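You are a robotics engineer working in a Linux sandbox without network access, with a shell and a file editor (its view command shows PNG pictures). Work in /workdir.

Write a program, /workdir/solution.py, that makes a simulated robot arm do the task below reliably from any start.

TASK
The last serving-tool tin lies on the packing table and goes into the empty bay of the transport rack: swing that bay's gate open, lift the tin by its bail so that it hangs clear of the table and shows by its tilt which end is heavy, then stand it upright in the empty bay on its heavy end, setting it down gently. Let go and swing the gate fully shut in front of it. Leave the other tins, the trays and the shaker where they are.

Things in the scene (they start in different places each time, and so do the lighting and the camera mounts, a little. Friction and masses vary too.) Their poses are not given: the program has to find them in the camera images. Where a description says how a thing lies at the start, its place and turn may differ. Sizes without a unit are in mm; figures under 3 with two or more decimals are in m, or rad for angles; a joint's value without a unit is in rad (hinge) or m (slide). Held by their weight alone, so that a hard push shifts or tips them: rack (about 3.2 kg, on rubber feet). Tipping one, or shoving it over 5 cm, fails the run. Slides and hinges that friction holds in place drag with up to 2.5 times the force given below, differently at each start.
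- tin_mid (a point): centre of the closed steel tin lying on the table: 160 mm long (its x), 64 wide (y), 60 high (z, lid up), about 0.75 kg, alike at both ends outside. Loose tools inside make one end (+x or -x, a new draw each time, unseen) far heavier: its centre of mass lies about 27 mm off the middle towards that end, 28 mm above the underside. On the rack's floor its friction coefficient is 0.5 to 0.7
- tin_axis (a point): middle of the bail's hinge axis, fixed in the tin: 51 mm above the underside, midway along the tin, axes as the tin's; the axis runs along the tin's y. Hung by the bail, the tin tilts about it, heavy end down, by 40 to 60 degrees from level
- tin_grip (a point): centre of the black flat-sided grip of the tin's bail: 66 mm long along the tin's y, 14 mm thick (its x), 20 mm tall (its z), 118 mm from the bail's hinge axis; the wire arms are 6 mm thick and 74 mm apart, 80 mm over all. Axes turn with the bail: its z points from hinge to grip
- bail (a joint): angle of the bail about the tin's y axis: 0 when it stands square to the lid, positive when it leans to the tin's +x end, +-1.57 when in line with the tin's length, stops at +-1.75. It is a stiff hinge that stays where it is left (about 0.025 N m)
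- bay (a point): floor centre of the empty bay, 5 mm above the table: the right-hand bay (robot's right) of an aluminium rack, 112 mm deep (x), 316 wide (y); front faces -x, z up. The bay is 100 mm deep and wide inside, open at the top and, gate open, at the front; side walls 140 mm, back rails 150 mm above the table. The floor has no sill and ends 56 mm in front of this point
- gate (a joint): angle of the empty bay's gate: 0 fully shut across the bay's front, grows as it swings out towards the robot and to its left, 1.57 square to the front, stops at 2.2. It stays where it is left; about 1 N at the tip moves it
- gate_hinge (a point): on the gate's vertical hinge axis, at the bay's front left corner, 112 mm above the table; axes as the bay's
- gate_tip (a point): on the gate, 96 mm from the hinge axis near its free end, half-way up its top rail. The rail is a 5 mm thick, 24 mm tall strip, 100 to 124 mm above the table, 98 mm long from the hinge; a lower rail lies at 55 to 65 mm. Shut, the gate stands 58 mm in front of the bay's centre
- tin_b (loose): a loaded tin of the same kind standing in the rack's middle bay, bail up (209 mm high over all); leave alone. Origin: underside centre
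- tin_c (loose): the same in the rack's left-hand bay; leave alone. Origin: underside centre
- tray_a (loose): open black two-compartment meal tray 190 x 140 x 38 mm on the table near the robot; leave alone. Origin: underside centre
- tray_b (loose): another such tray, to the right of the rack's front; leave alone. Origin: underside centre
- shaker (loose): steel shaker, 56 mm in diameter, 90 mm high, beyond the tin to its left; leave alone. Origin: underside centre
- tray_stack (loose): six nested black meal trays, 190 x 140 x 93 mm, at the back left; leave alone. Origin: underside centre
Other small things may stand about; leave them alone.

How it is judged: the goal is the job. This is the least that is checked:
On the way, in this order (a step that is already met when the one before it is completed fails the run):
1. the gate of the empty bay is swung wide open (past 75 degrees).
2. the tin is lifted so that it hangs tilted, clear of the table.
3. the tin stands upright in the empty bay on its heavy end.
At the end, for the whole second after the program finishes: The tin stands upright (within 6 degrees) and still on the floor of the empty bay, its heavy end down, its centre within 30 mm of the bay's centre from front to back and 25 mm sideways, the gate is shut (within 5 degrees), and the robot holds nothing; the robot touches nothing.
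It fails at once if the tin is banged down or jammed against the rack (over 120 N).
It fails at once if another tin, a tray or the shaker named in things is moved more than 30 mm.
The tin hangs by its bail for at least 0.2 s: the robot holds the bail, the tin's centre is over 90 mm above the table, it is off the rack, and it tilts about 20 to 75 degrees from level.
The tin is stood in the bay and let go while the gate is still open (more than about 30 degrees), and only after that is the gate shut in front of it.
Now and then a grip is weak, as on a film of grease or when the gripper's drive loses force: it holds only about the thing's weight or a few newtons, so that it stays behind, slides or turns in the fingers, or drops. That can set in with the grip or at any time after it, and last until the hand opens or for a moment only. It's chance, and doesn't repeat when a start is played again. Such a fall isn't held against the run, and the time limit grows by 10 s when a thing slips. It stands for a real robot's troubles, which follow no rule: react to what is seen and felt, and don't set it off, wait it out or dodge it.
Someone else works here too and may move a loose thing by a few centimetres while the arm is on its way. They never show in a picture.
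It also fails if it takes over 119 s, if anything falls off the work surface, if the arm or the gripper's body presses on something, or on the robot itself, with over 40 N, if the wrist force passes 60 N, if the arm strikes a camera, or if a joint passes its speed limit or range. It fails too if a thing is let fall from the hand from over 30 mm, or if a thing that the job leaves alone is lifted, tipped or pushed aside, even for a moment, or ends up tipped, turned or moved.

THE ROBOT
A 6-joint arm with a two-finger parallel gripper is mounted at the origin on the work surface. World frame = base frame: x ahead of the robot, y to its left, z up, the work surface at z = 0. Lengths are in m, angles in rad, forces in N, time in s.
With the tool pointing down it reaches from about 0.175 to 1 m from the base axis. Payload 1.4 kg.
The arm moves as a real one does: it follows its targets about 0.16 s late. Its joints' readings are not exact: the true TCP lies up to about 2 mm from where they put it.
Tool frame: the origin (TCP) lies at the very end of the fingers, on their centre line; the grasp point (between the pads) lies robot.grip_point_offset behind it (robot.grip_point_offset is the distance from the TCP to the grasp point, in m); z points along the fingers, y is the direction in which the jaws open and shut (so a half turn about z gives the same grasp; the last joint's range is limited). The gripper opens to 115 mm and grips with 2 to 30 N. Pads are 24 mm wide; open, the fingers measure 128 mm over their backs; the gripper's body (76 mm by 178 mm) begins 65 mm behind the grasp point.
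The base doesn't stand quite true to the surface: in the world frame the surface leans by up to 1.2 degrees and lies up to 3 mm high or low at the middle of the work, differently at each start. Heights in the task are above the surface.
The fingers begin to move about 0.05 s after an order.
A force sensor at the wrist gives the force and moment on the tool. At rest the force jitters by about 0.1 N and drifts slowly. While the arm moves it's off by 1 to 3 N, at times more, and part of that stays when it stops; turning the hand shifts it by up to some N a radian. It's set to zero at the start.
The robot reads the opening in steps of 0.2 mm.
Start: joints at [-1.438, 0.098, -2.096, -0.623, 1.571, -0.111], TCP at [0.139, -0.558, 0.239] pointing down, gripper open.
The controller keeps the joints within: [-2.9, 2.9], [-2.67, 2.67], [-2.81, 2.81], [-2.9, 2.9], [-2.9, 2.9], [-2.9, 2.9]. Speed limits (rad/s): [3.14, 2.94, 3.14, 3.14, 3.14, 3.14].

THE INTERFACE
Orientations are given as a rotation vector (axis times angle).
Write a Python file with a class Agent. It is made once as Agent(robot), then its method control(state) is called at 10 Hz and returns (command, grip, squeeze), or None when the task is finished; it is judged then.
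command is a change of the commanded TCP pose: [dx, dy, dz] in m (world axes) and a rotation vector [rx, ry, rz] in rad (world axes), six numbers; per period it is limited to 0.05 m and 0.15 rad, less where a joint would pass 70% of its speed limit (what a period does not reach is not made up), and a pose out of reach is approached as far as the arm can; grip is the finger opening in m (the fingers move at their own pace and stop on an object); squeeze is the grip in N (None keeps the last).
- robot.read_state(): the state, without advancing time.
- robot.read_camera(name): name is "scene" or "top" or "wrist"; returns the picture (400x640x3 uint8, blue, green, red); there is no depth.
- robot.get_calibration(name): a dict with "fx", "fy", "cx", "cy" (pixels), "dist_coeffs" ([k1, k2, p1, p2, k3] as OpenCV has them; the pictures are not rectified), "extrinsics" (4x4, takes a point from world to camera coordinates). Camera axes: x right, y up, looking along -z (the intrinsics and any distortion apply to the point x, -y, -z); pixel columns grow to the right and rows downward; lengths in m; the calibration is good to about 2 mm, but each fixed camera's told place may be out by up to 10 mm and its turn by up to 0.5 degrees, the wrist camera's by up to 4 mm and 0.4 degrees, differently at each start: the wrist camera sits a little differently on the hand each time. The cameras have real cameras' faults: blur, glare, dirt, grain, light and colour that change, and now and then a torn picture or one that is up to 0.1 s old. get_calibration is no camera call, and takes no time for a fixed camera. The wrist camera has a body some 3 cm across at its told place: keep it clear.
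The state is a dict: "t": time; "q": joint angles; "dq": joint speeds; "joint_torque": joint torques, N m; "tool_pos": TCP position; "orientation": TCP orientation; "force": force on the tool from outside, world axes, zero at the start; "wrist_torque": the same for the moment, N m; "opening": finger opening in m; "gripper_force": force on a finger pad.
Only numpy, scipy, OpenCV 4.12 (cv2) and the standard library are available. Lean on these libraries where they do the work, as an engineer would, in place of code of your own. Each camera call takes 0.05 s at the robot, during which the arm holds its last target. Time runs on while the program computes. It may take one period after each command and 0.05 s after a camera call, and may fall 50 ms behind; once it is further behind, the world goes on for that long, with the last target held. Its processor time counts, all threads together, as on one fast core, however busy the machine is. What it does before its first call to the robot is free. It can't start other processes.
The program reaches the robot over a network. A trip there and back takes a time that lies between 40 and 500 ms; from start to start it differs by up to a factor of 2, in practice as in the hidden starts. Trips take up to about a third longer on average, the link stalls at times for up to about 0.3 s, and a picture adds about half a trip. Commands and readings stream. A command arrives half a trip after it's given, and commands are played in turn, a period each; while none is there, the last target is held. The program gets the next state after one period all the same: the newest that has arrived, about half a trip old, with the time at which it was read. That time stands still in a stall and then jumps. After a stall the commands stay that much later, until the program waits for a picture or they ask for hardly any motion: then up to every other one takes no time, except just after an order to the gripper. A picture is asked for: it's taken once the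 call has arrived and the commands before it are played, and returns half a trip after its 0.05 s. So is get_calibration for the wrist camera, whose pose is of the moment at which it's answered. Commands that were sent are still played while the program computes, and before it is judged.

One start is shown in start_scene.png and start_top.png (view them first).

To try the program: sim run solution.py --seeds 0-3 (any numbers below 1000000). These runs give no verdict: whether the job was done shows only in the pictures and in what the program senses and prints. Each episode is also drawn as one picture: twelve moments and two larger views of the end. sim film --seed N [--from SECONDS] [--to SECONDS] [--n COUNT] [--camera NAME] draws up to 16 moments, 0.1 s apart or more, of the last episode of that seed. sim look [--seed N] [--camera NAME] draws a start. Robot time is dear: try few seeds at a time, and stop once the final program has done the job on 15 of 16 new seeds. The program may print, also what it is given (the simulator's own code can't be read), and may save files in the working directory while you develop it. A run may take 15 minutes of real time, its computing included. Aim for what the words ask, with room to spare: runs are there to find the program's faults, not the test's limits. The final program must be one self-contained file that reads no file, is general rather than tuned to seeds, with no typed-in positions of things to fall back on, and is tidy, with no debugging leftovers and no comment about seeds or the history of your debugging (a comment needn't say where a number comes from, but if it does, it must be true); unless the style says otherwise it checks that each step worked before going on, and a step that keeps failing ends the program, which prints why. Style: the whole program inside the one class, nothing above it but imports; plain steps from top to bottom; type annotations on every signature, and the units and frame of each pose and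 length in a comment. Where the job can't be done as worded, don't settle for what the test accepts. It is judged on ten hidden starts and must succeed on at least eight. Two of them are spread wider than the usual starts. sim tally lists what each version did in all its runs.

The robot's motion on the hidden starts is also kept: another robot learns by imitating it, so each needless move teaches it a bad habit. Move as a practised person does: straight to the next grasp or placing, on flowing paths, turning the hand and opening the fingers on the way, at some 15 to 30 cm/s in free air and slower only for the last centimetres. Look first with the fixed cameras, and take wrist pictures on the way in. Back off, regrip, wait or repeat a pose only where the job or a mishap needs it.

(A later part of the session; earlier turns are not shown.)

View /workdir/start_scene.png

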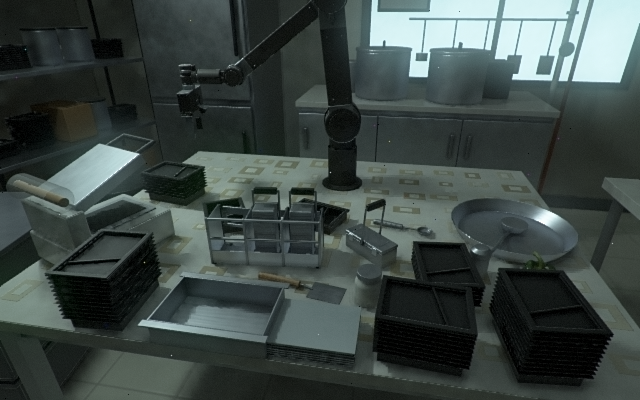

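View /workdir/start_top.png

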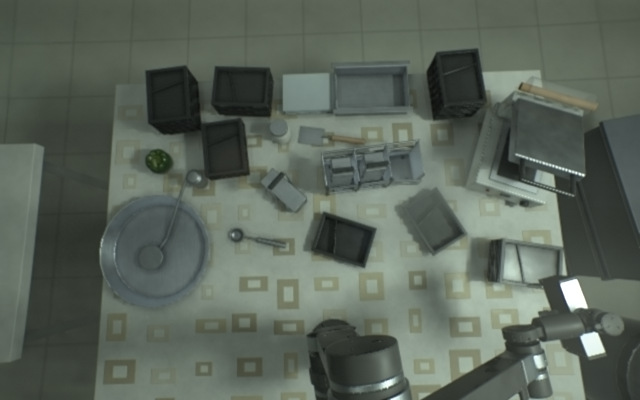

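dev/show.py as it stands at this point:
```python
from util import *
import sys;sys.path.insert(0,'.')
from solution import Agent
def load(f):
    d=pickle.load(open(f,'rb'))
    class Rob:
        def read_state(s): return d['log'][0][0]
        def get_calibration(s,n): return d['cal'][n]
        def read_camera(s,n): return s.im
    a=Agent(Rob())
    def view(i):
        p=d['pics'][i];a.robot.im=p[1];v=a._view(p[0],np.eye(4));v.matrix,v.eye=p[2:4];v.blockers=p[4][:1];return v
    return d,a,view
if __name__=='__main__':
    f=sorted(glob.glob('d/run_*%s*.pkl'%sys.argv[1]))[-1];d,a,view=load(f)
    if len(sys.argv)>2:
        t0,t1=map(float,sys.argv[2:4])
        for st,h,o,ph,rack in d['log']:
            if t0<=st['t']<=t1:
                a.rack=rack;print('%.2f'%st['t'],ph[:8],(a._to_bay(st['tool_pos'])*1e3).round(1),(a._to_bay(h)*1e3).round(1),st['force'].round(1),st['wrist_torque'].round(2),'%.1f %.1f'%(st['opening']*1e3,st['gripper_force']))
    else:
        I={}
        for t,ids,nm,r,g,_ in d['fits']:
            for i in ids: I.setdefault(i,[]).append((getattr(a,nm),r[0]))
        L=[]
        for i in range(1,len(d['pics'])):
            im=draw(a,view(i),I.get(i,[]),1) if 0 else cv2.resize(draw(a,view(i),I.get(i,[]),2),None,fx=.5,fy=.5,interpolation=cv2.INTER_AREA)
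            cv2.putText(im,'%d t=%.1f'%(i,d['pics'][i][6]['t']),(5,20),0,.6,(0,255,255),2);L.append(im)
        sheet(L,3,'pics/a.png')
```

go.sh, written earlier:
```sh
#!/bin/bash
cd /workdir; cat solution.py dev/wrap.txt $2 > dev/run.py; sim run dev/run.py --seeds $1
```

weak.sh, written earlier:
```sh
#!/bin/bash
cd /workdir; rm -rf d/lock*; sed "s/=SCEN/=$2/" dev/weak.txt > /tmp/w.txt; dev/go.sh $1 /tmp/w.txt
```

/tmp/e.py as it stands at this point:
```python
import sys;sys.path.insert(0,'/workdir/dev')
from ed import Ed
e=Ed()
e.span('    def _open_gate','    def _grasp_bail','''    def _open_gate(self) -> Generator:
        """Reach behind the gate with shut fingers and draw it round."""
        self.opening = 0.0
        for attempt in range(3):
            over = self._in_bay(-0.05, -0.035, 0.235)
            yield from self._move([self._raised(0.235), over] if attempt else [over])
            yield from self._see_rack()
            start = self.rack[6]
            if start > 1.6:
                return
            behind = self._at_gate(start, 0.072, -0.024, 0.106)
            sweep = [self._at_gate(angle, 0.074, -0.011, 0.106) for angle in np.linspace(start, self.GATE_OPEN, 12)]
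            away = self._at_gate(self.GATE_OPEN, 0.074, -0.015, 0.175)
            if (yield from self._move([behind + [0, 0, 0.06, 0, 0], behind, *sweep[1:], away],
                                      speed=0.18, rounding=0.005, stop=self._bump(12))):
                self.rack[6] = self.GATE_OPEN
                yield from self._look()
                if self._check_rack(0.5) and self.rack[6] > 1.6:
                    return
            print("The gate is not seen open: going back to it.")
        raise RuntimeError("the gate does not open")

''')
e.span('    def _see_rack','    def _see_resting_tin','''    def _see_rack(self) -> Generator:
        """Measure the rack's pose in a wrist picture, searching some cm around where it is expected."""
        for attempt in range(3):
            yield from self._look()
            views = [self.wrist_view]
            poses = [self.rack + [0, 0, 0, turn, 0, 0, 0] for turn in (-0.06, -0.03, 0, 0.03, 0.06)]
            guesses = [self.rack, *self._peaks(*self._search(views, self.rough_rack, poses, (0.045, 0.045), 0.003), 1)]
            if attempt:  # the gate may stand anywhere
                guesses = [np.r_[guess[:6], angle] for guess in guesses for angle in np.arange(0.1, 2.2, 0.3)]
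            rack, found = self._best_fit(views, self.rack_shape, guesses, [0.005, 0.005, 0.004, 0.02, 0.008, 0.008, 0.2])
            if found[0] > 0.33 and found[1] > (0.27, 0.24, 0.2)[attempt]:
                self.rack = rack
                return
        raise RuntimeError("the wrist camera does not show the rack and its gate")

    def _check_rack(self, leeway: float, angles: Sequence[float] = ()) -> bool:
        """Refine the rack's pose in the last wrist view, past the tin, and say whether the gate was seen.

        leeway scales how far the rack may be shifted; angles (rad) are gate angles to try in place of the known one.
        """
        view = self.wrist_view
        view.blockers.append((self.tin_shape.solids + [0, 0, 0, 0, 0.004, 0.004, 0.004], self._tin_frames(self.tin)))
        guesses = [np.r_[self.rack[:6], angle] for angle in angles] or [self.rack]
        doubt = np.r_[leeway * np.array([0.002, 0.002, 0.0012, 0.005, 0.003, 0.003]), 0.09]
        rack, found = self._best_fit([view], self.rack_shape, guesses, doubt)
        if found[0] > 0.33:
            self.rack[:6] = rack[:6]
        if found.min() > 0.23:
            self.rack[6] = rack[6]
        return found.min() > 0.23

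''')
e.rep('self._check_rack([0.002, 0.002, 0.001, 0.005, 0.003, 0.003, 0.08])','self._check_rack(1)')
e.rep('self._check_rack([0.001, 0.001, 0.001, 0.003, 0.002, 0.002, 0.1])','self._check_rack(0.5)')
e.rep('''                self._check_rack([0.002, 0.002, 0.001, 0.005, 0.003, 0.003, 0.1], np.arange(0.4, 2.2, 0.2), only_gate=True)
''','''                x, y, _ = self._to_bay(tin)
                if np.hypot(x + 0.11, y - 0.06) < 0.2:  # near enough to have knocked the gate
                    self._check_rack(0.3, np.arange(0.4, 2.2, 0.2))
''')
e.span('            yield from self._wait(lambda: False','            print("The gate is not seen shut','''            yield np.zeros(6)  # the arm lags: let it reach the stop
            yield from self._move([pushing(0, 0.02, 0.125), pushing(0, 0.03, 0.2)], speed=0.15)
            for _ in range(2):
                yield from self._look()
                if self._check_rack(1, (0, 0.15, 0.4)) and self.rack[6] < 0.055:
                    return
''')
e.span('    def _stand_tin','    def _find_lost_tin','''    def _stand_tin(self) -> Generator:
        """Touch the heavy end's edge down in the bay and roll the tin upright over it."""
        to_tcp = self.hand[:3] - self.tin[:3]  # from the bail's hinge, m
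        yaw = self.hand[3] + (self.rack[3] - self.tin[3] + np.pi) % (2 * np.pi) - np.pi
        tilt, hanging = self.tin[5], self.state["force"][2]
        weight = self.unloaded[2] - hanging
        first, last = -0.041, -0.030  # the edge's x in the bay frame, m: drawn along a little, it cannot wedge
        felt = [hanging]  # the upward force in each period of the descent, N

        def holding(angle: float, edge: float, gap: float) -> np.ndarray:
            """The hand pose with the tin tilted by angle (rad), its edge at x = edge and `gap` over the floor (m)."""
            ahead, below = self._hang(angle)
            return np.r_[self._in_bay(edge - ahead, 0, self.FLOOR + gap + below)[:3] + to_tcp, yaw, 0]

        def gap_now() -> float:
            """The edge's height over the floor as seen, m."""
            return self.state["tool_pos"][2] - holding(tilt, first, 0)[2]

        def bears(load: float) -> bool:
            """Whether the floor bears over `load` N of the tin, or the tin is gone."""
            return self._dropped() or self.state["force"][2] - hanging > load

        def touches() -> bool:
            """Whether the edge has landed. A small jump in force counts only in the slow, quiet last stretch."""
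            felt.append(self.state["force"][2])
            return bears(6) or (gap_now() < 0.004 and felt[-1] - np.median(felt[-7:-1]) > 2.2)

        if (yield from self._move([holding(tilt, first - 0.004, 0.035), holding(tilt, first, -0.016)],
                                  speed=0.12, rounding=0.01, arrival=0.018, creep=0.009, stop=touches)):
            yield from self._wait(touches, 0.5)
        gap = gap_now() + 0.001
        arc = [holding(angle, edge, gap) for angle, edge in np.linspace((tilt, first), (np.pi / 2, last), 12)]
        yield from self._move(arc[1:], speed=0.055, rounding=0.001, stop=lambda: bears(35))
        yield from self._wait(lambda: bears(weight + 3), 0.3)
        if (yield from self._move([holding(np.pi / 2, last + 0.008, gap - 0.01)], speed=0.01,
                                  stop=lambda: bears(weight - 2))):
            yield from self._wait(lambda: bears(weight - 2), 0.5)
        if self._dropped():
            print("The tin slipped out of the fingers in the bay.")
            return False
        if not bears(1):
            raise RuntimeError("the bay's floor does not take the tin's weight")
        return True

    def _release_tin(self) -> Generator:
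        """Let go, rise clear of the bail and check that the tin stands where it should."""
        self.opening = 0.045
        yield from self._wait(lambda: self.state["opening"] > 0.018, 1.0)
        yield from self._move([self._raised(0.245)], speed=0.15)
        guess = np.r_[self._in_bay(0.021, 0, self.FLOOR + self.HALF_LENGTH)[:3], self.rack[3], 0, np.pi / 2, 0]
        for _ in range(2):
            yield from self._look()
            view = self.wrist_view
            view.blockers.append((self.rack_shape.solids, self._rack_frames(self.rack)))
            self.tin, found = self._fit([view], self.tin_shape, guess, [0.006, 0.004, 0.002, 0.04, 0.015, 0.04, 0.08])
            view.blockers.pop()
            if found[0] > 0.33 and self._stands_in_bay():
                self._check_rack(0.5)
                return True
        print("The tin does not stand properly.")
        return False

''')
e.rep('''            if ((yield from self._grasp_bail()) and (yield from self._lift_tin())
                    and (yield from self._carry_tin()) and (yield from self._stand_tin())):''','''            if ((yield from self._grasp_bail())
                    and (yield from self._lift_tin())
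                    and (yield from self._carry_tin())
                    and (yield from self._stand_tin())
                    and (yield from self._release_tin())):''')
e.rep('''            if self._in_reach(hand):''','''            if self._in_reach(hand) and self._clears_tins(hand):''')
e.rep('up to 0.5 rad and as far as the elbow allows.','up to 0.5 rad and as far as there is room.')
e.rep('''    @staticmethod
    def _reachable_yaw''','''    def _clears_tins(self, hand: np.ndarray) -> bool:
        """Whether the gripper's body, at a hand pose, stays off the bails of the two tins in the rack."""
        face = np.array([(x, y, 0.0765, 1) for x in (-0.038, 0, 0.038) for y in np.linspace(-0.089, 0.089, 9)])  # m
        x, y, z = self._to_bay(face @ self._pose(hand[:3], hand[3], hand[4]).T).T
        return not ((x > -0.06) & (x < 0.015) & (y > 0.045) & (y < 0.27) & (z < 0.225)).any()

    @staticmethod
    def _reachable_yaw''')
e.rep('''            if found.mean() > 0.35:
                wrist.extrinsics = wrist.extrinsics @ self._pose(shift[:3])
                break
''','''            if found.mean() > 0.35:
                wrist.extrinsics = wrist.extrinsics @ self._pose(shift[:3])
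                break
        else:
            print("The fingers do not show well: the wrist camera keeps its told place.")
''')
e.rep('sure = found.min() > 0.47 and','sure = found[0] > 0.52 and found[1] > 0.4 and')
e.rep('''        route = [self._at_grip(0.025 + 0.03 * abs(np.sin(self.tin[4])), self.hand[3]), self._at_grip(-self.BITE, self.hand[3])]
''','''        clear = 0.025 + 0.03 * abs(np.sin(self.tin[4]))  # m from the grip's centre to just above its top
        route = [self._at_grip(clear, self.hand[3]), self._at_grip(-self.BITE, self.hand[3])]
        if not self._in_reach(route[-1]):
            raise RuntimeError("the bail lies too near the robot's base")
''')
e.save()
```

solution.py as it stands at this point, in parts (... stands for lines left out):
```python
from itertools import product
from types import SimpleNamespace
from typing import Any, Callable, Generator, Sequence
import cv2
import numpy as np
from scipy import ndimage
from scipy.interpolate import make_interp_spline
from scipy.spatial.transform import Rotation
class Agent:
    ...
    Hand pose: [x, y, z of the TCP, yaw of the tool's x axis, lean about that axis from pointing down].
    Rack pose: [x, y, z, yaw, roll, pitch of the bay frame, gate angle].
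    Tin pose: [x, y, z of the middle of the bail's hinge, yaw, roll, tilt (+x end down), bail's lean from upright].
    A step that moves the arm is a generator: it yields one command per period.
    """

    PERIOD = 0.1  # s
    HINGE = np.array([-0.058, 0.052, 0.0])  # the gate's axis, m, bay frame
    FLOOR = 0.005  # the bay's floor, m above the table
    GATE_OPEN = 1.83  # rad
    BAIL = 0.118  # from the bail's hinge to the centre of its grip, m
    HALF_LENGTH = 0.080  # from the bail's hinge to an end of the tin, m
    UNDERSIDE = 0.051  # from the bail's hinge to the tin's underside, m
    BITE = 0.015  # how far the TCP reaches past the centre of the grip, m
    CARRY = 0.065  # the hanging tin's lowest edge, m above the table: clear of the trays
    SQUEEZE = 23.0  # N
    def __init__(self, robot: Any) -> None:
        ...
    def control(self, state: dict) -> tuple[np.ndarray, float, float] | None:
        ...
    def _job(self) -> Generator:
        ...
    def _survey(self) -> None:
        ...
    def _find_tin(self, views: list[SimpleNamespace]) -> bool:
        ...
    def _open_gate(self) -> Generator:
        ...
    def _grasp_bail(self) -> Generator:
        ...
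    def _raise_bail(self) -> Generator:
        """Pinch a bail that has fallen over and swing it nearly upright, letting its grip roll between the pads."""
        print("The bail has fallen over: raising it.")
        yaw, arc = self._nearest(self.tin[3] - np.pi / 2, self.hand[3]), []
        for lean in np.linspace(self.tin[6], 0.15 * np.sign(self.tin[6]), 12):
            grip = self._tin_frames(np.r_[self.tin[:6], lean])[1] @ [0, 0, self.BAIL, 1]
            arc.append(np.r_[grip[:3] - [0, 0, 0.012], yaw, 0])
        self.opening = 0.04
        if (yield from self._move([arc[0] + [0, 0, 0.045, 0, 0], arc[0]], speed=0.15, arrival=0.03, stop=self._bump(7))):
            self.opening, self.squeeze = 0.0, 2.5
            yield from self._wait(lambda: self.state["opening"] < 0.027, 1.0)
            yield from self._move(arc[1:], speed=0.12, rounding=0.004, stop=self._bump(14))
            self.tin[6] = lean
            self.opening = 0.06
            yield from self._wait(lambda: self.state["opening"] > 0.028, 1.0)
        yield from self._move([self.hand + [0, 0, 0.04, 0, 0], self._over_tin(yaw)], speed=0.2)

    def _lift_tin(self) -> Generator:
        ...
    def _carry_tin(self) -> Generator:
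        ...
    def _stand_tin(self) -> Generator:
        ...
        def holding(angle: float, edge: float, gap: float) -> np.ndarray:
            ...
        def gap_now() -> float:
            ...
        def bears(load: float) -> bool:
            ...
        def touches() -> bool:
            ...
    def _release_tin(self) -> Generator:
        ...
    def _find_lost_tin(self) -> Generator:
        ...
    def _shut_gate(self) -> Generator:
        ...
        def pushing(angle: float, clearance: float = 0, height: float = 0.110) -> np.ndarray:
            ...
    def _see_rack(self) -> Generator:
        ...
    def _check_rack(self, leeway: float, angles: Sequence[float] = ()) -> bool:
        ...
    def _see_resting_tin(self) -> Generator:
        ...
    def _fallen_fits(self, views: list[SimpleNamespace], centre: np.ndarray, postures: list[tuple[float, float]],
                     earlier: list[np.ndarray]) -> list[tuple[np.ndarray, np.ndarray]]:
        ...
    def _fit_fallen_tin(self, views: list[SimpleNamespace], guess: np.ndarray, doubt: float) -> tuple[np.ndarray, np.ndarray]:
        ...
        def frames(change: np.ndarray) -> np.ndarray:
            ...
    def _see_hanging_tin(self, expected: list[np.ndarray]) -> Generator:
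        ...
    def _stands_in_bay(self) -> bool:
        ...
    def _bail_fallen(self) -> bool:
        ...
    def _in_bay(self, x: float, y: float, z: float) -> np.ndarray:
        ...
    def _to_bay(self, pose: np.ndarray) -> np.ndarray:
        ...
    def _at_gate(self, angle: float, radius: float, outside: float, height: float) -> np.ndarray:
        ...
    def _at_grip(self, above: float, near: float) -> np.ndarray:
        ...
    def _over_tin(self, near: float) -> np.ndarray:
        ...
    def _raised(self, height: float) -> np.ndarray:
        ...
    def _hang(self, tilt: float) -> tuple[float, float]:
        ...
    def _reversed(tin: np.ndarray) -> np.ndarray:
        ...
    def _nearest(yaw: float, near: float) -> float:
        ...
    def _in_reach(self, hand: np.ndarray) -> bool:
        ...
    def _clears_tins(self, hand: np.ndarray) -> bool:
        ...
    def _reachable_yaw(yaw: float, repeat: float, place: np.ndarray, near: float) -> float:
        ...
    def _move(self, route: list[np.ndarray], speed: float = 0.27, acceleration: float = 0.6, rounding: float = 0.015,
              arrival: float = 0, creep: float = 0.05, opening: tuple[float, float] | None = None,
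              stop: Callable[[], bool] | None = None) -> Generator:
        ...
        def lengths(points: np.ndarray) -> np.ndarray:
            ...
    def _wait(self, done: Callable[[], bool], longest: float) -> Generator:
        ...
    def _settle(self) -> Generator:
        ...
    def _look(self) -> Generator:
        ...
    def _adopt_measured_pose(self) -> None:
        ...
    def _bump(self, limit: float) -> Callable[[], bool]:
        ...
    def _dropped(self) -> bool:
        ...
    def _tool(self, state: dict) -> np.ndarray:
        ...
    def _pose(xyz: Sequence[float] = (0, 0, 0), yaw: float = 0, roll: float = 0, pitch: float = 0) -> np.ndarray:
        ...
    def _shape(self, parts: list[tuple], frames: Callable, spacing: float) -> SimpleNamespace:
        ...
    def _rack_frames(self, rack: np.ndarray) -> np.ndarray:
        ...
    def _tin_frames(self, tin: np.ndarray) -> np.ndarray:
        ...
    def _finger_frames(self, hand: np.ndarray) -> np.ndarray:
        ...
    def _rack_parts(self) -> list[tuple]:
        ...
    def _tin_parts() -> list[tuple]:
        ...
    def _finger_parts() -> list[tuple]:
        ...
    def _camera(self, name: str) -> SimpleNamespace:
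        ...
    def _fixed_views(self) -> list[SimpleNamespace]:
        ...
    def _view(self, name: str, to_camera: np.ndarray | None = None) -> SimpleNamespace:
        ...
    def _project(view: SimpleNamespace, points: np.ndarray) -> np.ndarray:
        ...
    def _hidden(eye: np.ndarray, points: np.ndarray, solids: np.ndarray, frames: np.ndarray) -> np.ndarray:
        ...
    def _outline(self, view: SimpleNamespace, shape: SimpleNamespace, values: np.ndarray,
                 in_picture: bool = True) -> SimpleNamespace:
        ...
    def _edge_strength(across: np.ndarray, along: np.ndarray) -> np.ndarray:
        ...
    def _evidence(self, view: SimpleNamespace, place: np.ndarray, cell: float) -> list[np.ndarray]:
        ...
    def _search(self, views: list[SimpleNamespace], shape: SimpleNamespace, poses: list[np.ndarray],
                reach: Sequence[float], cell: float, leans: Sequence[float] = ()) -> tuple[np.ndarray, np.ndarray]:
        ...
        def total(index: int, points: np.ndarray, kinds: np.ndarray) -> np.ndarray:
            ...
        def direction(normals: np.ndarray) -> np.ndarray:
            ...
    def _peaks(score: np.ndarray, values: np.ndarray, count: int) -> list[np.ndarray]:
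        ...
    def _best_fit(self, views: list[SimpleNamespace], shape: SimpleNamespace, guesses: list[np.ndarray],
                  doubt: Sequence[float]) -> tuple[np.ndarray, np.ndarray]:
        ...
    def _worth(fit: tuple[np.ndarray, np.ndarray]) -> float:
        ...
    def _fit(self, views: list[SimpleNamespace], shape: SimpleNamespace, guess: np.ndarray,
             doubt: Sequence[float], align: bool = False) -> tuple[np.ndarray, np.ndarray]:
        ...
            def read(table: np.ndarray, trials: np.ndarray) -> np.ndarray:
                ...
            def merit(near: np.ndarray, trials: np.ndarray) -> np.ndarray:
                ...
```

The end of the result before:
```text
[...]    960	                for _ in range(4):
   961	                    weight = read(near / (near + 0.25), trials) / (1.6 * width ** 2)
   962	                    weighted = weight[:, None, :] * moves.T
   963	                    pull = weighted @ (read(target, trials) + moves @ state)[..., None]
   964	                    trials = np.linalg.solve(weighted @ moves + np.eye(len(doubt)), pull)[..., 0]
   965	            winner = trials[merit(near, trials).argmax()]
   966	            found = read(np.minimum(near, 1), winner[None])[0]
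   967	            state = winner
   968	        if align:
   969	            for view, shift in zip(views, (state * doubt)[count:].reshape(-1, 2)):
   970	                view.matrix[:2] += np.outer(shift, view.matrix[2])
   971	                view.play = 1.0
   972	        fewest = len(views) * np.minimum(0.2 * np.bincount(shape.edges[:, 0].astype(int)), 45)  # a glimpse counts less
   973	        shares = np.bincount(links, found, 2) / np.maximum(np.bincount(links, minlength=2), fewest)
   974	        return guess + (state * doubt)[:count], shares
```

```bash
cd /workdir && cat -n solution.py | sed -n 644,768p; cat dev/t7.py; cat dev/ed.py; cat dev/go.sh dev/weak.sh
```

```text
   644	    def _dropped(self) -> bool:
   645	        """Whether the fingers have closed on nothing; until they have, notes where the tin is."""
   646	        if self.state["opening"] < 0.007:
   647	            return True
   648	        self.last_held = (2 * self.state["tool_pos"][:2] + self.hand[:2]) / 3  # a falling tin flies on a little
   649	        return False
   650	
   651	    def _tool(self, state: dict) -> np.ndarray:
   652	        """4x4 world pose of the tool in a state."""
   653	        pose = self._pose(state["tool_pos"])
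   654	        pose[:3, :3] = Rotation.from_rotvec(state["orientation"]).as_matrix()
   655	        return pose
   656	
   657	    # ------------------------------------------------------------------ shapes
   658	
   659	    @staticmethod
   660	    def _pose(xyz: Sequence[float] = (0, 0, 0), yaw: float = 0, roll: float = 0, pitch: float = 0) -> np.ndarray:
   661	        """4x4 pose: shift by xyz (m), then turn about z, the new x and the new y (rad)."""
   662	        pose = np.eye(4)
   663	        pose[:3, :3] = Rotation.from_euler("ZXY", [yaw, roll, pitch]).as_matrix()
   664	        pose[:3, 3] = xyz
   665	        return pose
   666	
   667	    def _shape(self, parts: list[tuple], frames: Callable, spacing: float) -> SimpleNamespace:
   668	        """Points along a thing's edges, `spacing` m apart, and the solids that can hide them.
   669	
   670	        A part is (link, kind, x0, x1, y0, y1, z0, z1) in mm in its link's frame. It is a "box", a round
   671	        "rod", or a "mask" that only hides. frames(parameters) gives the links' world poses.
   672	        """
   673	        rows, solids = [], []
   674	        for link, kind, *bounds in parts:
   675	            low, high = np.reshape(bounds, (3, 2)).T / 1000
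   676	            centre, half = (low + high) / 2, (high - low) / 2
   677	            solids.append([link, *centre, *(half - (0.35 * half.min() if kind == "rod" else 0.0004))])
   678	            for axis in {"box": range(3), "rod": [half.argmax()], "mask": []}[kind]:
   679	                along, side, up = np.roll(np.eye(3), -axis, axis=0)
   680	                count = int(2 * half[axis] / spacing)
   681	                if kind == "rod":
   682	                    lines = [(centre, sign * half.min()) for sign in (-1, 1)]
   683	                else:
   684	                    lines = [(centre + half * (a * side + b * up), 0) for a in (-1, 1) for b in (-1, 1)]
   685	                for middle, radius in lines:
   686	                    for step in (np.arange(count) - (count - 1) / 2) * spacing:
   687	                        rows.append([link, *(middle + step * along), *along, radius])
   688	        return SimpleNamespace(edges=np.array(rows), solids=np.array(solids), frames=frames)
   689	
   690	    def _rack_frames(self, rack: np.ndarray) -> np.ndarray:
   691	        """World poses of the bay and gate frames; rack = [x, y, z (m), yaw, roll, pitch, gate angle (rad)]."""
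   692	        bay = self._pose(rack[:3], *rack[3:6])
   693	        return np.array([bay, bay @ self._pose(self.HINGE, -rack[6])])
   694	
   695	    def _tin_frames(self, tin: np.ndarray) -> np.ndarray:
   696	        """World poses of the tin and bail frames; tin = [x, y, z (m), yaw, roll, tilt, bail's lean (rad)].
   697	
   698	        Tilt is from level, positive with the +x end down. Lean is from upright, positive towards +x.
   699	        """
   700	        return np.array([self._pose(tin[:3], *tin[3:6]), self._pose(tin[:3], tin[3], tin[4], tin[6])])
   701	
   702	    def _finger_frames(self, hand: np.ndarray) -> np.ndarray:
   703	        """Poses of the two pad faces in the tool frame; hand = [x, y, z shift, opening] in m."""
   704	        return np.array([self._pose(hand[:3] + [0, side * hand[3] / 2, 0]) @ np.diag([1, side, 1, 1])
   705	                         for side in (1, -1)])
   706	
   707	    def _rack_parts(self) -> list[tuple]:
   708	        """The rack with its two loaded bays (link 0, bay frame) and the empty bay's gate (link 1), in mm."""
   709	        parts = [(0, "box", -55.5, 56, -54, 262, 3, 5), (0, "box", 51, 53.5, -52, 260, 5, 49),
   710	                 (0, "rod", 51.2, 57.8, -52, 260, 142.7, 149.3), (0, "rod", 50.7, 57.3, -52, 260, 84, 90.6),
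   711	                 (1, "box", -2.2, 2.2, -98, -5, 101, 124), (1, "box", -2.2, 2.2, -98, -5, 55, 65),
   712	                 (1, "mask", -2.5, 2.5, -98, -88, 55, 124), (1, "mask", -2.5, 2.5, -14, -5, 55, 124)]
   713	        for y in (-52, 52, 156, 260):
   714	            parts += [(0, "box", -51, 50, y - 2, y + 2, 5, 140), (0, "rod", 50, 58, y - 4, y + 4, 3, 152),
   715	                      (0, "rod", -61, -54, y - 3.5, y + 3.5, 3, 138)]
   716	        for y in (104, 208):
   717	            parts += [(0, "mask", -34, 34, y - 36, y + 36, 5, 166), (0, "mask", -36, -10, y - 42, y + 42, 85, 214),
   718	                      (0, "box", -60.2, -55.8, y - 46, y + 47, 101, 124), (0, "mask", -61, -55, y - 46, y + 47, 55, 65)]
   719	        return parts + [(0, "mask", -63, -53, y - 5, y + 5, 50, 130) for y in (52, 156, 260)]
   720	
   721	    @staticmethod
   722	    def _tin_parts() -> list[tuple]:
   723	        """The tin's body (link 0) and bail (link 1) in mm; both frames lie on the middle of the hinge axis."""
   724	        return [(0, "box", -79.7, 79.7, -32, 32, -50.5, 8.7), (1, "box", -6.5, 6.5, -32.5, 32.5, 110, 126),
   725	                (1, "rod", -3, 3, -40, -34, 0, 118), (1, "rod", -3, 3, 34, 40, 0, 118)]
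   726	
   727	    @staticmethod
   728	    def _finger_parts() -> list[tuple]:
   729	        """Each finger's pad, blade and carriage, in mm from the tip of the pad's face, axes as the tool's."""
   730	        return [part for link in (0, 1) for part in (
   731	            (link, "box", -10.7, 10.7, 0.2, 3, -47.4, -0.2), (link, "mask", -10, 10, 5, 8, -80, -3),
   732	            (link, "mask", -13, 13, 0, 45, -100, -77))]
   733	
   734	    # ------------------------------------------------------------------ vision
   735	
   736	    def _camera(self, name: str) -> SimpleNamespace:
   737	        """A camera's intrinsics, its maps for rectifying, and its extrinsics with OpenCV's camera axes."""
   738	        told = self.robot.get_calibration(name)
   739	        matrix = np.array([[told["fx"], 0, told["cx"]], [0, told["fy"], told["cy"]], [0, 0, 1]])
   740	        maps = cv2.initUndistortRectifyMap(matrix, np.array(told["dist_coeffs"]), None, matrix, (640, 400), cv2.CV_32FC1)
   741	        return SimpleNamespace(matrix=matrix, maps=maps, extrinsics=np.diag([1, -1, -1, 1]) @ told["extrinsics"])
   742	
   743	    def _fixed_views(self) -> list[SimpleNamespace]:
   744	        """New views from the top and the scene camera."""
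   745	        return [self._view(name, self.cameras[name].extrinsics) for name in ("top", "scene")]
   746	
   747	    def _view(self, name: str, to_camera: np.ndarray | None = None) -> SimpleNamespace:
   748	        """Take a picture, rectify it and find its gradients.
   749	
   750	        to_camera takes points to the camera's axes; without it the camera is placed by the hand's world pose.
   751	        """
   752	        lens, blockers = self.cameras[name], []
   753	        picture = self.robot.read_camera(name)
   754	        if to_camera is None:
   755	            self.state = self.robot.read_state()
   756	            tool = self._tool(self.state)
   757	            to_camera = lens.extrinsics @ np.linalg.inv(tool)
   758	            blockers.append((self.fingers.solids + [0, 0, 0, 0, 0.003, 0.003, 0.003],
   759	                             tool @ self._finger_frames(np.array([0, 0, 0, self.state["opening"]]))))
   760	        grey = cv2.remap(picture, *lens.maps, cv2.INTER_LINEAR, borderMode=cv2.BORDER_REPLICATE)
   761	        grey = grey.astype(np.float32) @ np.float32([0.2, 0.35, 0.45])
   762	        light = np.log(cv2.GaussianBlur(grey, (0, 0), 0.7) + 0.15 * grey.mean() + 1)
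   763	        slope = np.dstack([cv2.Scharr(light, -1, 1, 0), cv2.Scharr(light, -1, 0, 1)]) / 32
   764	        busy = np.sqrt(cv2.GaussianBlur((slope ** 2).sum(2), (0, 0), 6))
   765	        return SimpleNamespace(name=name, light=light, slope=slope / (0.012 + 0.6 * busy)[..., None],
   766	                               matrix=lens.matrix @ to_camera[:3], eye=np.linalg.inv(to_camera)[:3, 3],
   767	                               blockers=blockers, focal=lens.matrix[0, 0], evidence={},
   768	                               play=0.1 if name == "wrist" else 3.0)
from show import *
V=[]
for f in sorted(glob.glob('d/run_*.pkl'))[10:][::2]:
    d,a,view=load(f);fs=[x for x in d['fits'] if x[2]=='rack_shape']
    for k,x in enumerate(fs):
        if x[3][1].min()>.2:
            v=view(x[1][0]);v.blockers=d['pics'][x[1][0]][4];V.append((k if k<2 else 2,v,x[3][0]))
print(len(V));base=[p for p in a._rack_parts() if p[0]==0]
G=dict(hx=-58,hy=52,t=2.2,t2=2.2,z0=101,z1=124,l0=55,l1=65,e=-98,s=-5,st=10)
def mk(g):
    g=NS(**g);a.HINGE=np.array([g.hx,g.hy,0])/1e3
    return a._shape([(0,'mask',*p[2:]) for p in base if p[4]<110]+[(1,'box',-g.t,g.t,g.e,g.s,g.z0,g.z1),(1,'box',-g.t2,g.t2,g.e,g.s,g.l0,g.l1),(1,'mask',-2.5,2.5,-98,-88,55,124),(1,'mask',-2.5,2.5,-14,-5,55,124)],a._rack_frames,.007)
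def ev(w,sh,val):
    best=0
    for da in (-.03,-.015,0,.015,.03):
        o=a._outline(w,sh,val+[0,0,0,0,0,0,da])
        if len(o.link)<3: continue
        s=cv2.remap(w.slope,o.pixels[None].astype(np.float32),None,cv2.INTER_CUBIC)[0]
        best=max(best,a._edge_strength((s*o.normal).sum(1),(s*o.normal[:,::-1]*[1,-1]).sum(1)).mean())
    return best
for it in range(2):
    for k in ('hy','hx','t','t2','z0','z1','l0','l1'):
        ds=[-3,-1.5,-.7,0,.7,1.5,3] if k[0]!='t' else [-.8,-.4,0,.4,.8];sc=[]
        for x in ds:
            sh=mk({**G,k:G[k]+x});sc.append(np.mean([ev(v,sh,p) for _,v,p in V]))
        G[k]+=ds[np.argmax(sc)];print(k,G[k],np.round(sc,3))
sh=mk(G);sheet([draw(a,v,[(sh,p)],3,(230,150,480,330)) for k,v,p in V if k==1][:6],2,'pics/a.png')
class Ed:
    def __init__(s): s.t=open('/workdir/solution.py').read()
    def rep(s,a,b):
        assert s.t.count(a)==1,(s.t.count(a),a)
        s.t=s.t.replace(a,b)
    def span(s,a,b,new):
        i=s.t.index(a);j=s.t.index(b,i);s.t=s.t[:i]+new+s.t[j:]
    def save(s): open('/workdir/solution.py','w').write(s.t)
#!/bin/bash
cd /workdir; cat solution.py dev/wrap.txt $2 > dev/run.py; sim run dev/run.py --seeds $1
#!/bin/bash
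cd /workdir; rm -rf d/lock*; sed "s/=SCEN/=$2/" dev/weak.txt > /tmp/w.txt; dev/go.sh $1 /tmp/w.txt
```

```bash
cd /workdir && cp solution.py dev/solution_before_final.py && python3 - <<'E'
import sys; sys.path.insert(0,'/workdir/dev')
from ed import Ed
e=Ed()
e.rep('[-0.058, 0.052, 0.0]','[-0.058, 0.051, 0.0]')
e.rep('(1, "box", -2.2, 2.2, -98, -5, 101, 124), (1, "box", -2.2, 2.2, -98, -5, 55, 65),','(1, "box", -1.7, 1.7, -97, -5, 100, 123.5), (1, "box", -1.7, 1.7, -97, -5, 56, 64),')
e.rep('''            yield from self._move(arc[1:], speed=0.12, rounding=0.004, stop=self._bump(14))
            self.tin[6] = lean
            self.opening = 0.06
            yield from self._wait(lambda: self.state["opening"] > 0.028, 1.0)
''','''            yield from self._move(arc[1:], speed=0.12, rounding=0.004, opening=(0.55, 0.027), stop=self._bump(14))
            self.tin[6] = lean
            self.opening = 0.06
            yield from self._wait(lambda: self.state["opening"] > 0.032, 1.0)
''')
e.rep('''"""Pinch a bail that has fallen over and swing it nearly upright, letting its grip roll between the pads."""''','''"""Pinch a bail that has fallen over and swing it nearly upright, at last loose between the pads."""''')
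e.save()
E
dev/weak.sh 16-17 "[('_lift_tin',7,999),('_stand_tin',0,999)]" | grep -v rough_
```

```text
seed 16: ran (47.92 s, 2.74 s of it while the program computed)
  peaks (forces smoothed over 0.04 s; joint_speed as a share of its limit): {'wrist_N': 8.66, 'joint_speed': 0.59}
  printed:
    0.1 fingers [-0.0031  0.0006 -0.0042  0.1151] [0.63 0.67]
    SCENARIO ('_lift_tin', 7, 999)
    5.0 rack_shape [ 0.5267 -0.2729  0.0039 -0.0346 -0.0068 -0.002   0.0277] [0.57 0.59]
    8.5 rack_shape [ 0.5278 -0.2712  0.0029 -0.0346 -0.005  -0.0023  1.8427] [0.5  0.45]
    11.9 tin_shape [ 0.4164  0.3265  0.0479  2.9318 -0.0136  0.0036  0.0591] [0.68 0.42]
    WEAK at 14.4667
    The bail slipped out of the fingers during the lift.
    16.9 tin_shape [ 0.5119  0.3088  0.0393  2.9332 -0.1563 -0.0074 -0.5127] [0.51 0.39]
    16.9 tin_shape [ 0.4843  0.3105  0.0521  2.9503 -0.0259 -0.1022 -1.0186] [0.62 0.42]
    16.9 tin_shape [ 0.5118  0.3089  0.0389  2.9323 -0.1557 -0.0053 -0.5159] [0.53 0.39]
    16.9 tin_shape [ 0.4835  0.3133  0.0471  2.9363 -0.1664 -0.0762 -0.5602] [0.58 0.39]
    19.1 tin_shape [ 0.4844  0.3105  0.0473  2.935  -0.0032 -0.0654 -1.0234] [0.6  0.52]
    19.1 tin_shape [ 0.4847  0.3105  0.0468  2.9363 -0.004  -0.0901 -1.0182] [0.57 0.52]
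    19.1 tin_shape [ 0.4605  0.3148  0.0468  2.9203 -0.0279  0.0053 -0.9238] [0.42 0.33]
    19.1 tin_shape [ 0.4845  0.3104  0.0483  2.933  -0.0019 -0.0395 -1.0257] [0.61 0.53]
    The bail has fallen over: raising it.
    24.6 tin_shape [ 0.4744  0.3119  0.0486  2.9187 -0.0184 -0.0377 -0.1909] [0.66 0.5 ]
    24.6 tin_shape [ 0.4749  0.3126  0.044   2.9195 -0.0122 -0.026  -0.2882] [0.7  0.57]
    24.6 tin_shape [ 0.4943  0.3079  0.0451  2.9225 -0.0093  0.0008 -0.1318] [0.44 0.72]
    24.6 tin_shape [ 0.4749  0.3123  0.0449  2.9195 -0.0148 -0.0124 -0.2894] [0.71 0.55]
    28.7 tin_shape [ 0.4748  0.3158  0.1588 -0.212  -0.0052 -0.8965 -0.0059] [0.55 0.49]
    34.3 tin_shape [ 0.4044 -0.2682  0.1654  6.2467 -0.0011  0.9276 -0.0144] [0.51 0.56]
    34.3 rack_shape [ 0.5283 -0.272   0.0024 -0.0334 -0.0075 -0.0023  1.8125] [0.54 0.48]
    41.0 tin_shape [ 0.5563 -0.2757  0.0903 -0.0418 -0.0119  1.5549 -0.044 ] [0.75 0.59]
    41.0 rack_shape [ 0.528  -0.2741  0.0034 -0.0323 -0.0062 -0.0015  1.8499] [0.51 0.5 ]
    46.4 rack_shape [ 0.5287 -0.2734  0.0023 -0.0312 -0.0094 -0.0032  0.0048] [0.41 0.54]
    Done: the tin stands in its bay on its heavy end, and the gate is shut.
    /workdir/d/run_225222737.pkl
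    {'open_': 3.8, 'grasp': 2.6, 'lift_': 9.5, 'find_': 1.4, 'carry': 9.2, 'stand': 8.5, 'relea': 8.6, 'shut_': 5.3, '': 1.7} maxq6 2.37
seed 17: ran (51.95 s, 3.27 s of it while the program computed)
  peaks (forces smoothed over 0.04 s; joint_speed as a share of its limit): {'wrist_N': 11.19, 'joint_speed': 0.6}
  printed:
    0.1 fingers [ 0.0012  0.0005 -0.0044  0.1151] [0.65 0.68]
    SCENARIO ('_stand_tin', 0, 999)
    5.7 rack_shape [ 0.5971 -0.1605 -0.003  -0.0341  0.0232 -0.0019  0.3076] [0.58 0.7 ]
    9.3 rack_shape [ 0.5971 -0.1605 -0.0033 -0.033   0.0211 -0.0007  1.8643] [0.48 0.34]
    12.4 tin_shape [ 0.4242  0.2617  0.0493  1.3132 -0.0098  0.0016  0.0825] [0.69 0.61]
    16.4 tin_shape [ 0.425   0.2617  0.1544  1.3165  0.0085 -1.0067 -0.0062] [0.49 0.34]
    20.2 tin_shape [ 0.4683 -0.1629  0.1492  6.2444 -0.0061  1.0482  0.0487] [0.52 0.35]
    20.2 rack_shape [ 0.5976 -0.1602 -0.0029 -0.0274  0.0194  0.0064  1.8759] [0.49 0.41]
    WEAK at 19.875
    The tin slipped out of the fingers in the bay.
    22.8 tin_shape [ 0.3601 -0.1852  0.0525  0.2084 -0.1068  0.0484 -1.8265] [0.62 0.45]
    22.8 tin_shape [ 0.384  -0.1816  0.0428  0.1919 -0.0161 -0.0444 -1.412 ] [0.61 0.59]
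    22.8 tin_shape [ 0.384  -0.1818  0.0416  0.1905 -0.0173 -0.0471 -1.397 ] [0.61 0.58]
    22.8 tin_shape [ 0.36   -0.1853  0.0524  0.2081 -0.1063  0.0437 -1.826 ] [0.62 0.44]
    22.8 rack_shape [ 0.5974 -0.1603 -0.0026 -0.0256  0.0192  0.0067  1.8794] [0.46 0.44]
    25.7 tin_shape [ 0.3842 -0.1796  0.046   0.1677  0.0171 -0.0291 -1.3794] [0.67 0.52]
    25.7 tin_shape [ 0.3842 -0.1795  0.0456  0.1665  0.0161 -0.0332 -1.3675] [0.66 0.52]
    25.7 tin_shape [ 0.3782 -0.254   0.0533  0.1582 -0.1929 -0.0971 -0.9997] [0.45 0.32]
    25.7 tin_shape [ 0.3841 -0.1794  0.0462  0.1677  0.0144 -0.0295 -1.3779] [0.68 0.53]
    The bail has fallen over: raising it.
    32.0 tin_shape [ 0.3912 -0.1804  0.0508  0.1547 -0.0024 -0.048  -0.1951] [0.38 0.39]
    32.0 tin_shape [ 0.4251 -0.1774  0.0429  0.1532  0.0162  0.0021 -0.5589] [0.6  0.53]
    32.0 tin_shape [ 0.4251 -0.1773  0.0434  0.1508  0.0171  0.005  -0.5598] [0.61 0.53]
    36.7 tin_shape [ 0.4277 -0.176   0.1555  3.2844 -0.0176 -1.0081  0.0223] [0.6  0.45]
    38.4 tin_shape [ 0.4769 -0.1621  0.156   6.2565  0.0197  0.9861 -0.0183] [0.5  0.43]
    38.4 rack_shape [ 0.5971 -0.1604 -0.0027 -0.026   0.0183  0.01    1.8767] [0.49 0.47]
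    45.1 tin_shape [ 0.6233 -0.1635  0.0809 -0.0297  0.014   1.5396 -0.0518] [0.72 0.83]
    45.1 rack_shape [ 0.5974 -0.1624 -0.003  -0.0237  0.0189  0.0091  1.888 ] [0.48 0.61]
    50.4 rack_shape [ 0.5979 -0.1617 -0.0039 -0.0195  0.0167  0.0091  0.0126] [0.42 0.52]
    Done: the tin stands in its bay on its heavy end, and the gate is shut.
    /workdir/d/run_225226798.pkl
    {'open_': 4.8, 'grasp': 3.9, 'lift_': 11.0, 'carry': 8.5, 'stand': 10.2, 'find_': 2.4, 'relea': 3.4, 'shut_': 2.7, '': 0.9} maxq6 2.57
seed 16 drawn, picture: /workdir/pics/film_38_16.png
seed 17 drawn, picture: /workdir/pics/film_38_17.png
2 run
```

```bash
cd /workdir && python3 dev/show.py 6798 26 32; sim film --seed 17 --from 27 --to 31 --n 12 --camera scene
```

```text
26.08 _grasp_b [-282.6  -37.1  234.8] [-286.   -37.7  224.3] [ 0.4 -1.   0.3] [ 0.05  0.01 -0.04] 60.0 0.0
26.18 _grasp_b [-282.6  -37.1  234.8] [-290.4  -38.5  211.4] [ 0.3 -0.8  0.1] [ 0.06  0.02 -0.02] 60.0 0.0
26.27 _grasp_b [-282.6  -37.1  234.7] [-295.   -39.3  197.7] [ 0.5 -0.8  0.3] [ 0.05  0.02 -0.04] 57.4 0.0
26.38 _grasp_b [-282.9  -37.4  233.6] [-299.7  -40.2  184. ] [ 0.6 -1.1  0.6] [ 0.07  0.01 -0.04] 43.9 0.0
26.47 _grasp_b [-283.8  -37.9  230.5] [-304.3  -41.   170.2] [ 0.5 -0.5  1.3] [ 0.05  0.01 -0.04] 40.7 0.0
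26.58 _grasp_b [-287.3  -38.6  220. ] [-309.   -41.9  156.5] [ 0.6 -0.8  1.3] [ 0.05 -0.   -0.02] 40.1 0.0
26.68 _grasp_b [-291.9  -39.   206.8] [-313.6  -42.7  142.8] [ 0.7 -0.6  0.8] [ 0.06  0.03 -0.03] 39.9 0.0
26.78 _grasp_b [-296.7  -39.6  192.9] [-318.2  -43.6  129. ] [ 0.8 -0.7  0.6] [ 0.05  0.01 -0.04] 39.9 0.0
26.88 _grasp_b [-301.3  -40.5  179.2] [-322.4  -44.4  115.1] [ 0.1 -0.1  0.7] [ 0.07  0.03 -0.03] 39.9 0.0
26.98 _grasp_b [-305.9  -41.4  165.6] [-325.4  -45.   101.1] [ 0.7 -0.7  0.2] [ 0.07  0.01 -0.05] 39.9 0.0
27.03 _grasp_b [-308.2  -41.8  158.8] [-326.4  -45.4   90.7] [ 0.6 -0.9  0.6] [ 0.06  0.01 -0.03] 39.9 0.0
27.18 _grasp_b [-315.1  -43.1  138.3] [-326.6  -45.5   85.1] [-0.1 -1.7  0.5] [ 0.04 -0.   -0.03] 39.9 0.0
27.28 _grasp_b [-319.5  -44.   124.6] [-326.7  -45.6   80.3] [-0.3 -1.2 -0.3] [ 0.05  0.01 -0.03] 39.9 0.0
27.38 _grasp_b [-323.1  -44.7  110.8] [-326.8  -45.7   75.4] [-0.3 -1.3  0.9] [ 0.06  0.01 -0.05] 39.9 0.0
27.48 _grasp_b [-326.1  -44.6   97.6] [-326.8  -45.8   70.6] [ 0.2 -0.9  0.3] [ 0.05  0.01 -0.03] 39.9 0.0
27.58 _grasp_b [-327.8  -44.3   87.8] [-326.8  -45.9   65.8] [ 0.1 -0.7  0.1] [ 0.06  0.   -0.05] 39.9 0.0
27.68 _grasp_b [-327.9  -44.7   82.1] [-326.7  -46.    60.9] [-0.  -0.8  0.5] [ 0.06  0.01 -0.03] 39.9 0.0
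27.77 _grasp_b [-327.5  -45.2   78.2] [-326.7  -46.1   58.2] [ 0.  -1.2  1. ] [ 0.05 -0.01 -0.05] 39.9 0.0
27.88 _grasp_b [-327.3  -45.5   73.4] [-326.7  -46.1   58.2] [ 0.2 -0.9 -0.1] [ 0.04 -0.   -0.04] 39.9 0.0
27.98 _grasp_b [-327.3  -45.7   69. ] [-326.7  -46.1   58.2] [ 0.7 -1.2  0. ] [ 0.07  0.01 -0.03] 39.9 0.0
28.07 _grasp_b [-327.3  -45.7   64.1] [-326.7  -46.1   58.2] [ 0.2 -0.9 -0.1] [ 0.06 -0.   -0.04] 39.9 0.0
28.18 _grasp_b [-327.7  -45.5   59.7] [-326.7  -46.1   58.2] [ 0.4 -0.9 -0.4] [ 0.05 -0.01 -0.02] 38.9 0.0
28.27 _grasp_b [-327.9  -45.2   57.4] [-326.7  -46.1   58.2] [ 0.4 -1.3 -0.4] [ 0.06  0.   -0.05] 27.8 0.0
28.38 _grasp_b [-327.7  -45.5   57.4] [-326.1  -45.9   60.8] [-0.7 -0.8 -0.5] [ 0.15  0.12 -0.01] 21.6 2.5
28.48 _grasp_b [-327.5  -45.7   57.6] [-324.1  -45.5   68.4] [-0.5 -0.4 -0.4] [0.13 0.21 0.01] 21.6 2.5
28.58 _grasp_b [-327.4  -45.8   57.8] [-320.6  -44.7   79. ] [-0.8 -0.6 -0.7] [0.11 0.25 0.01] 21.6 2.5
28.68 _grasp_b [-327.2  -46.    58. ] [-316.1  -43.8   89.2] [-0.7 -0.1 -0.7] [0.11 0.27 0.03] 21.6 2.5
28.77 _grasp_b [-327.1  -46.1   58.7] [-310.7  -42.7   99. ] [ 0.5 -1.3 -1. ] [0.05 0.07 0.02] 21.7 2.5
28.88 _grasp_b [-326.5  -45.4   62.4] [-304.3  -41.4  108.2] [-0.7 -1.3 -1.2] [0.04 0.34 0.  ] 21.9 2.5
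28.98 _grasp_b [-324.1  -44.8   70.5] [-297.2  -39.9  116.7] [-0.8 -0.8 -0.1] [ 0.08  0.34 -0.02] 22.5 2.5
29.07 _grasp_b [-320.1  -44.7   80.6] [-289.2  -38.3  124.5] [-1.4 -1.1  0.6] [0.06 0.33 0.  ] 23.1 2.5
29.18 _grasp_b [-314.4  -44.2   92.4] [-280.6  -36.6  131.5] [-0.5 -0.5 -0.2] [ 0.07  0.34 -0.03] 23.6 2.5
29.28 _grasp_b [-308.6  -43.2  102.3] [-271.3  -34.8  137.6] [-1.8 -0.3 -0.1] [ 0.05  0.34 -0.  ] 23.9 2.5
29.38 _grasp_b [-302.   -41.9  111.4] [-261.6  -32.8  142.8] [-1.2 -1.   1. ] [ 0.05  0.35 -0.02] 23.9 2.5
29.48 _grasp_b [-294.6  -40.4  119.8] [-251.4  -30.8  147.1] [-0.4 -0.5  0.9] [ 0.05  0.15 -0.03] 25.2 0.4
29.58 _grasp_b [-286.5  -38.9  127.5] [-240.8  -28.7  150.3] [-1.6 -1.6  0.8] [ 0.03  0.39 -0.03] 26.8 0.9
29.68 _grasp_b [-277.7  -37.2  134.3] [-233.3  -27.2  152. ] [-1.6 -2.6  2.2] [ 0.    0.41 -0.03] 26.9 1.0
29.77 _grasp_b [-269.1  -35.3  139.4] [-230.7  -26.7  152.5] [-1.1 -1.6  1.7] [ 0.01  0.33 -0.03] 27.1 0.9
29.88 _grasp_b [-258.2  -33.1  144.9] [-230.7  -26.7  152.5] [-1.9 -1.8  2.9] [ 0.    0.42 -0.03] 27.1 1.0
29.98 _grasp_b [-248.   -30.9  148.5] [-230.7  -26.7  152.5] [-2.8 -1.5  2.1] [ 0.01  0.4  -0.05] 27.1 1.0
30.07 _grasp_b [-239.5  -29.1  150.5] [-230.7  -26.7  152.5] [-1.8 -0.8  2.8] [-0.02  0.36 -0.03] 27.1 1.0
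30.18 _grasp_b [-233.3  -27.4  151.5] [-230.7  -26.7  152.5] [ 0.4 -0.7  0.9] [ 0.02  0.   -0.04] 28.8 0.1
30.28 _grasp_b [-231.7  -26.6  151.4] [-230.8  -26.7  155.3] [ 0.2 -1.1  0.6] [ 0.07 -0.01 -0.04] 41.8 0.0
30.38 _grasp_b [-231.6  -26.3  151.4] [-230.8  -26.5  163.8] [ 0.4 -0.8  0.4] [ 0.05  0.01 -0.04] 56.0 0.0
30.48 _grasp_b [-231.5  -26.5  151.5] [-231.2  -26.3  177.9] [ 0.3 -1.1  0.4] [ 0.06  0.01 -0.03] 59.5 0.0
30.58 _grasp_b [-231.3  -26.7  151.8] [-232.9  -26.2  196.7] [ 0.4 -1.   0.4] [ 0.06 -0.   -0.03] 60.0 0.0
30.68 _grasp_b [-231.5  -26.5  152.7] [-236.6  -26.6  215.2] [ 0.6 -0.6 -0. ] [ 0.06  0.01 -0.04] 60.0 0.0
30.78 _grasp_b [-231.9  -26.2  157.1] [-239.8  -26.9  228.9] [ 1.7 -1.2 -0.5] [ 0.06  0.02 -0.04] 60.0 0.0
30.88 _grasp_b [-231.8  -25.8  167.4] [-241.8  -27.1  237.2] [ 0.4 -0.9 -0.5] [ 0.08  0.01 -0.05] 60.0 0.0
30.98 _grasp_b [-231.7  -25.7  181.8] [-242.5  -27.2  239.9] [ 0.4  0.4 -0.7] [ 0.06 -0.   -0.04] 60.0 0.0
31.08 _grasp_b [-233.1  -26.1  202.4] [-242.5  -27.2  239.9] [ 1.2 -1.3 -1.2] [ 0.06  0.01 -0.03] 60.0 0.0
31.18 _grasp_b [-235.9  -27.   220.4] [-242.5  -27.2  239.9] [-0.4 -1.  -0.7] [ 0.06  0.06 -0.03] 60.0 0.0
31.28 _grasp_b [-239.1  -27.3  232.9] [-242.5  -27.2  239.9] [-0.2 -0.9  1. ] [ 0.06  0.08 -0.02] 60.0 0.0
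31.38 _grasp_b [-241.   -27.5  239.5] [-242.5  -27.2  239.9] [-0.2 -0.8  0.2] [ 0.07  0.09 -0.04] 60.0 0.0
31.48 _grasp_b [-242.   -27.4  240.4] [-242.5  -27.2  239.9] [ 0.2 -1.2  0.5] [ 0.06  0.08 -0.03] 60.0 0.0
31.58 _grasp_b [-242.4  -27.2  239.6] [-242.8  -27.4  236.3] [ 0.1 -1.   0.4] [ 0.05  0.1  -0.04] 60.0 0.0
picture: /workdir/pics/part_0_17.png
```

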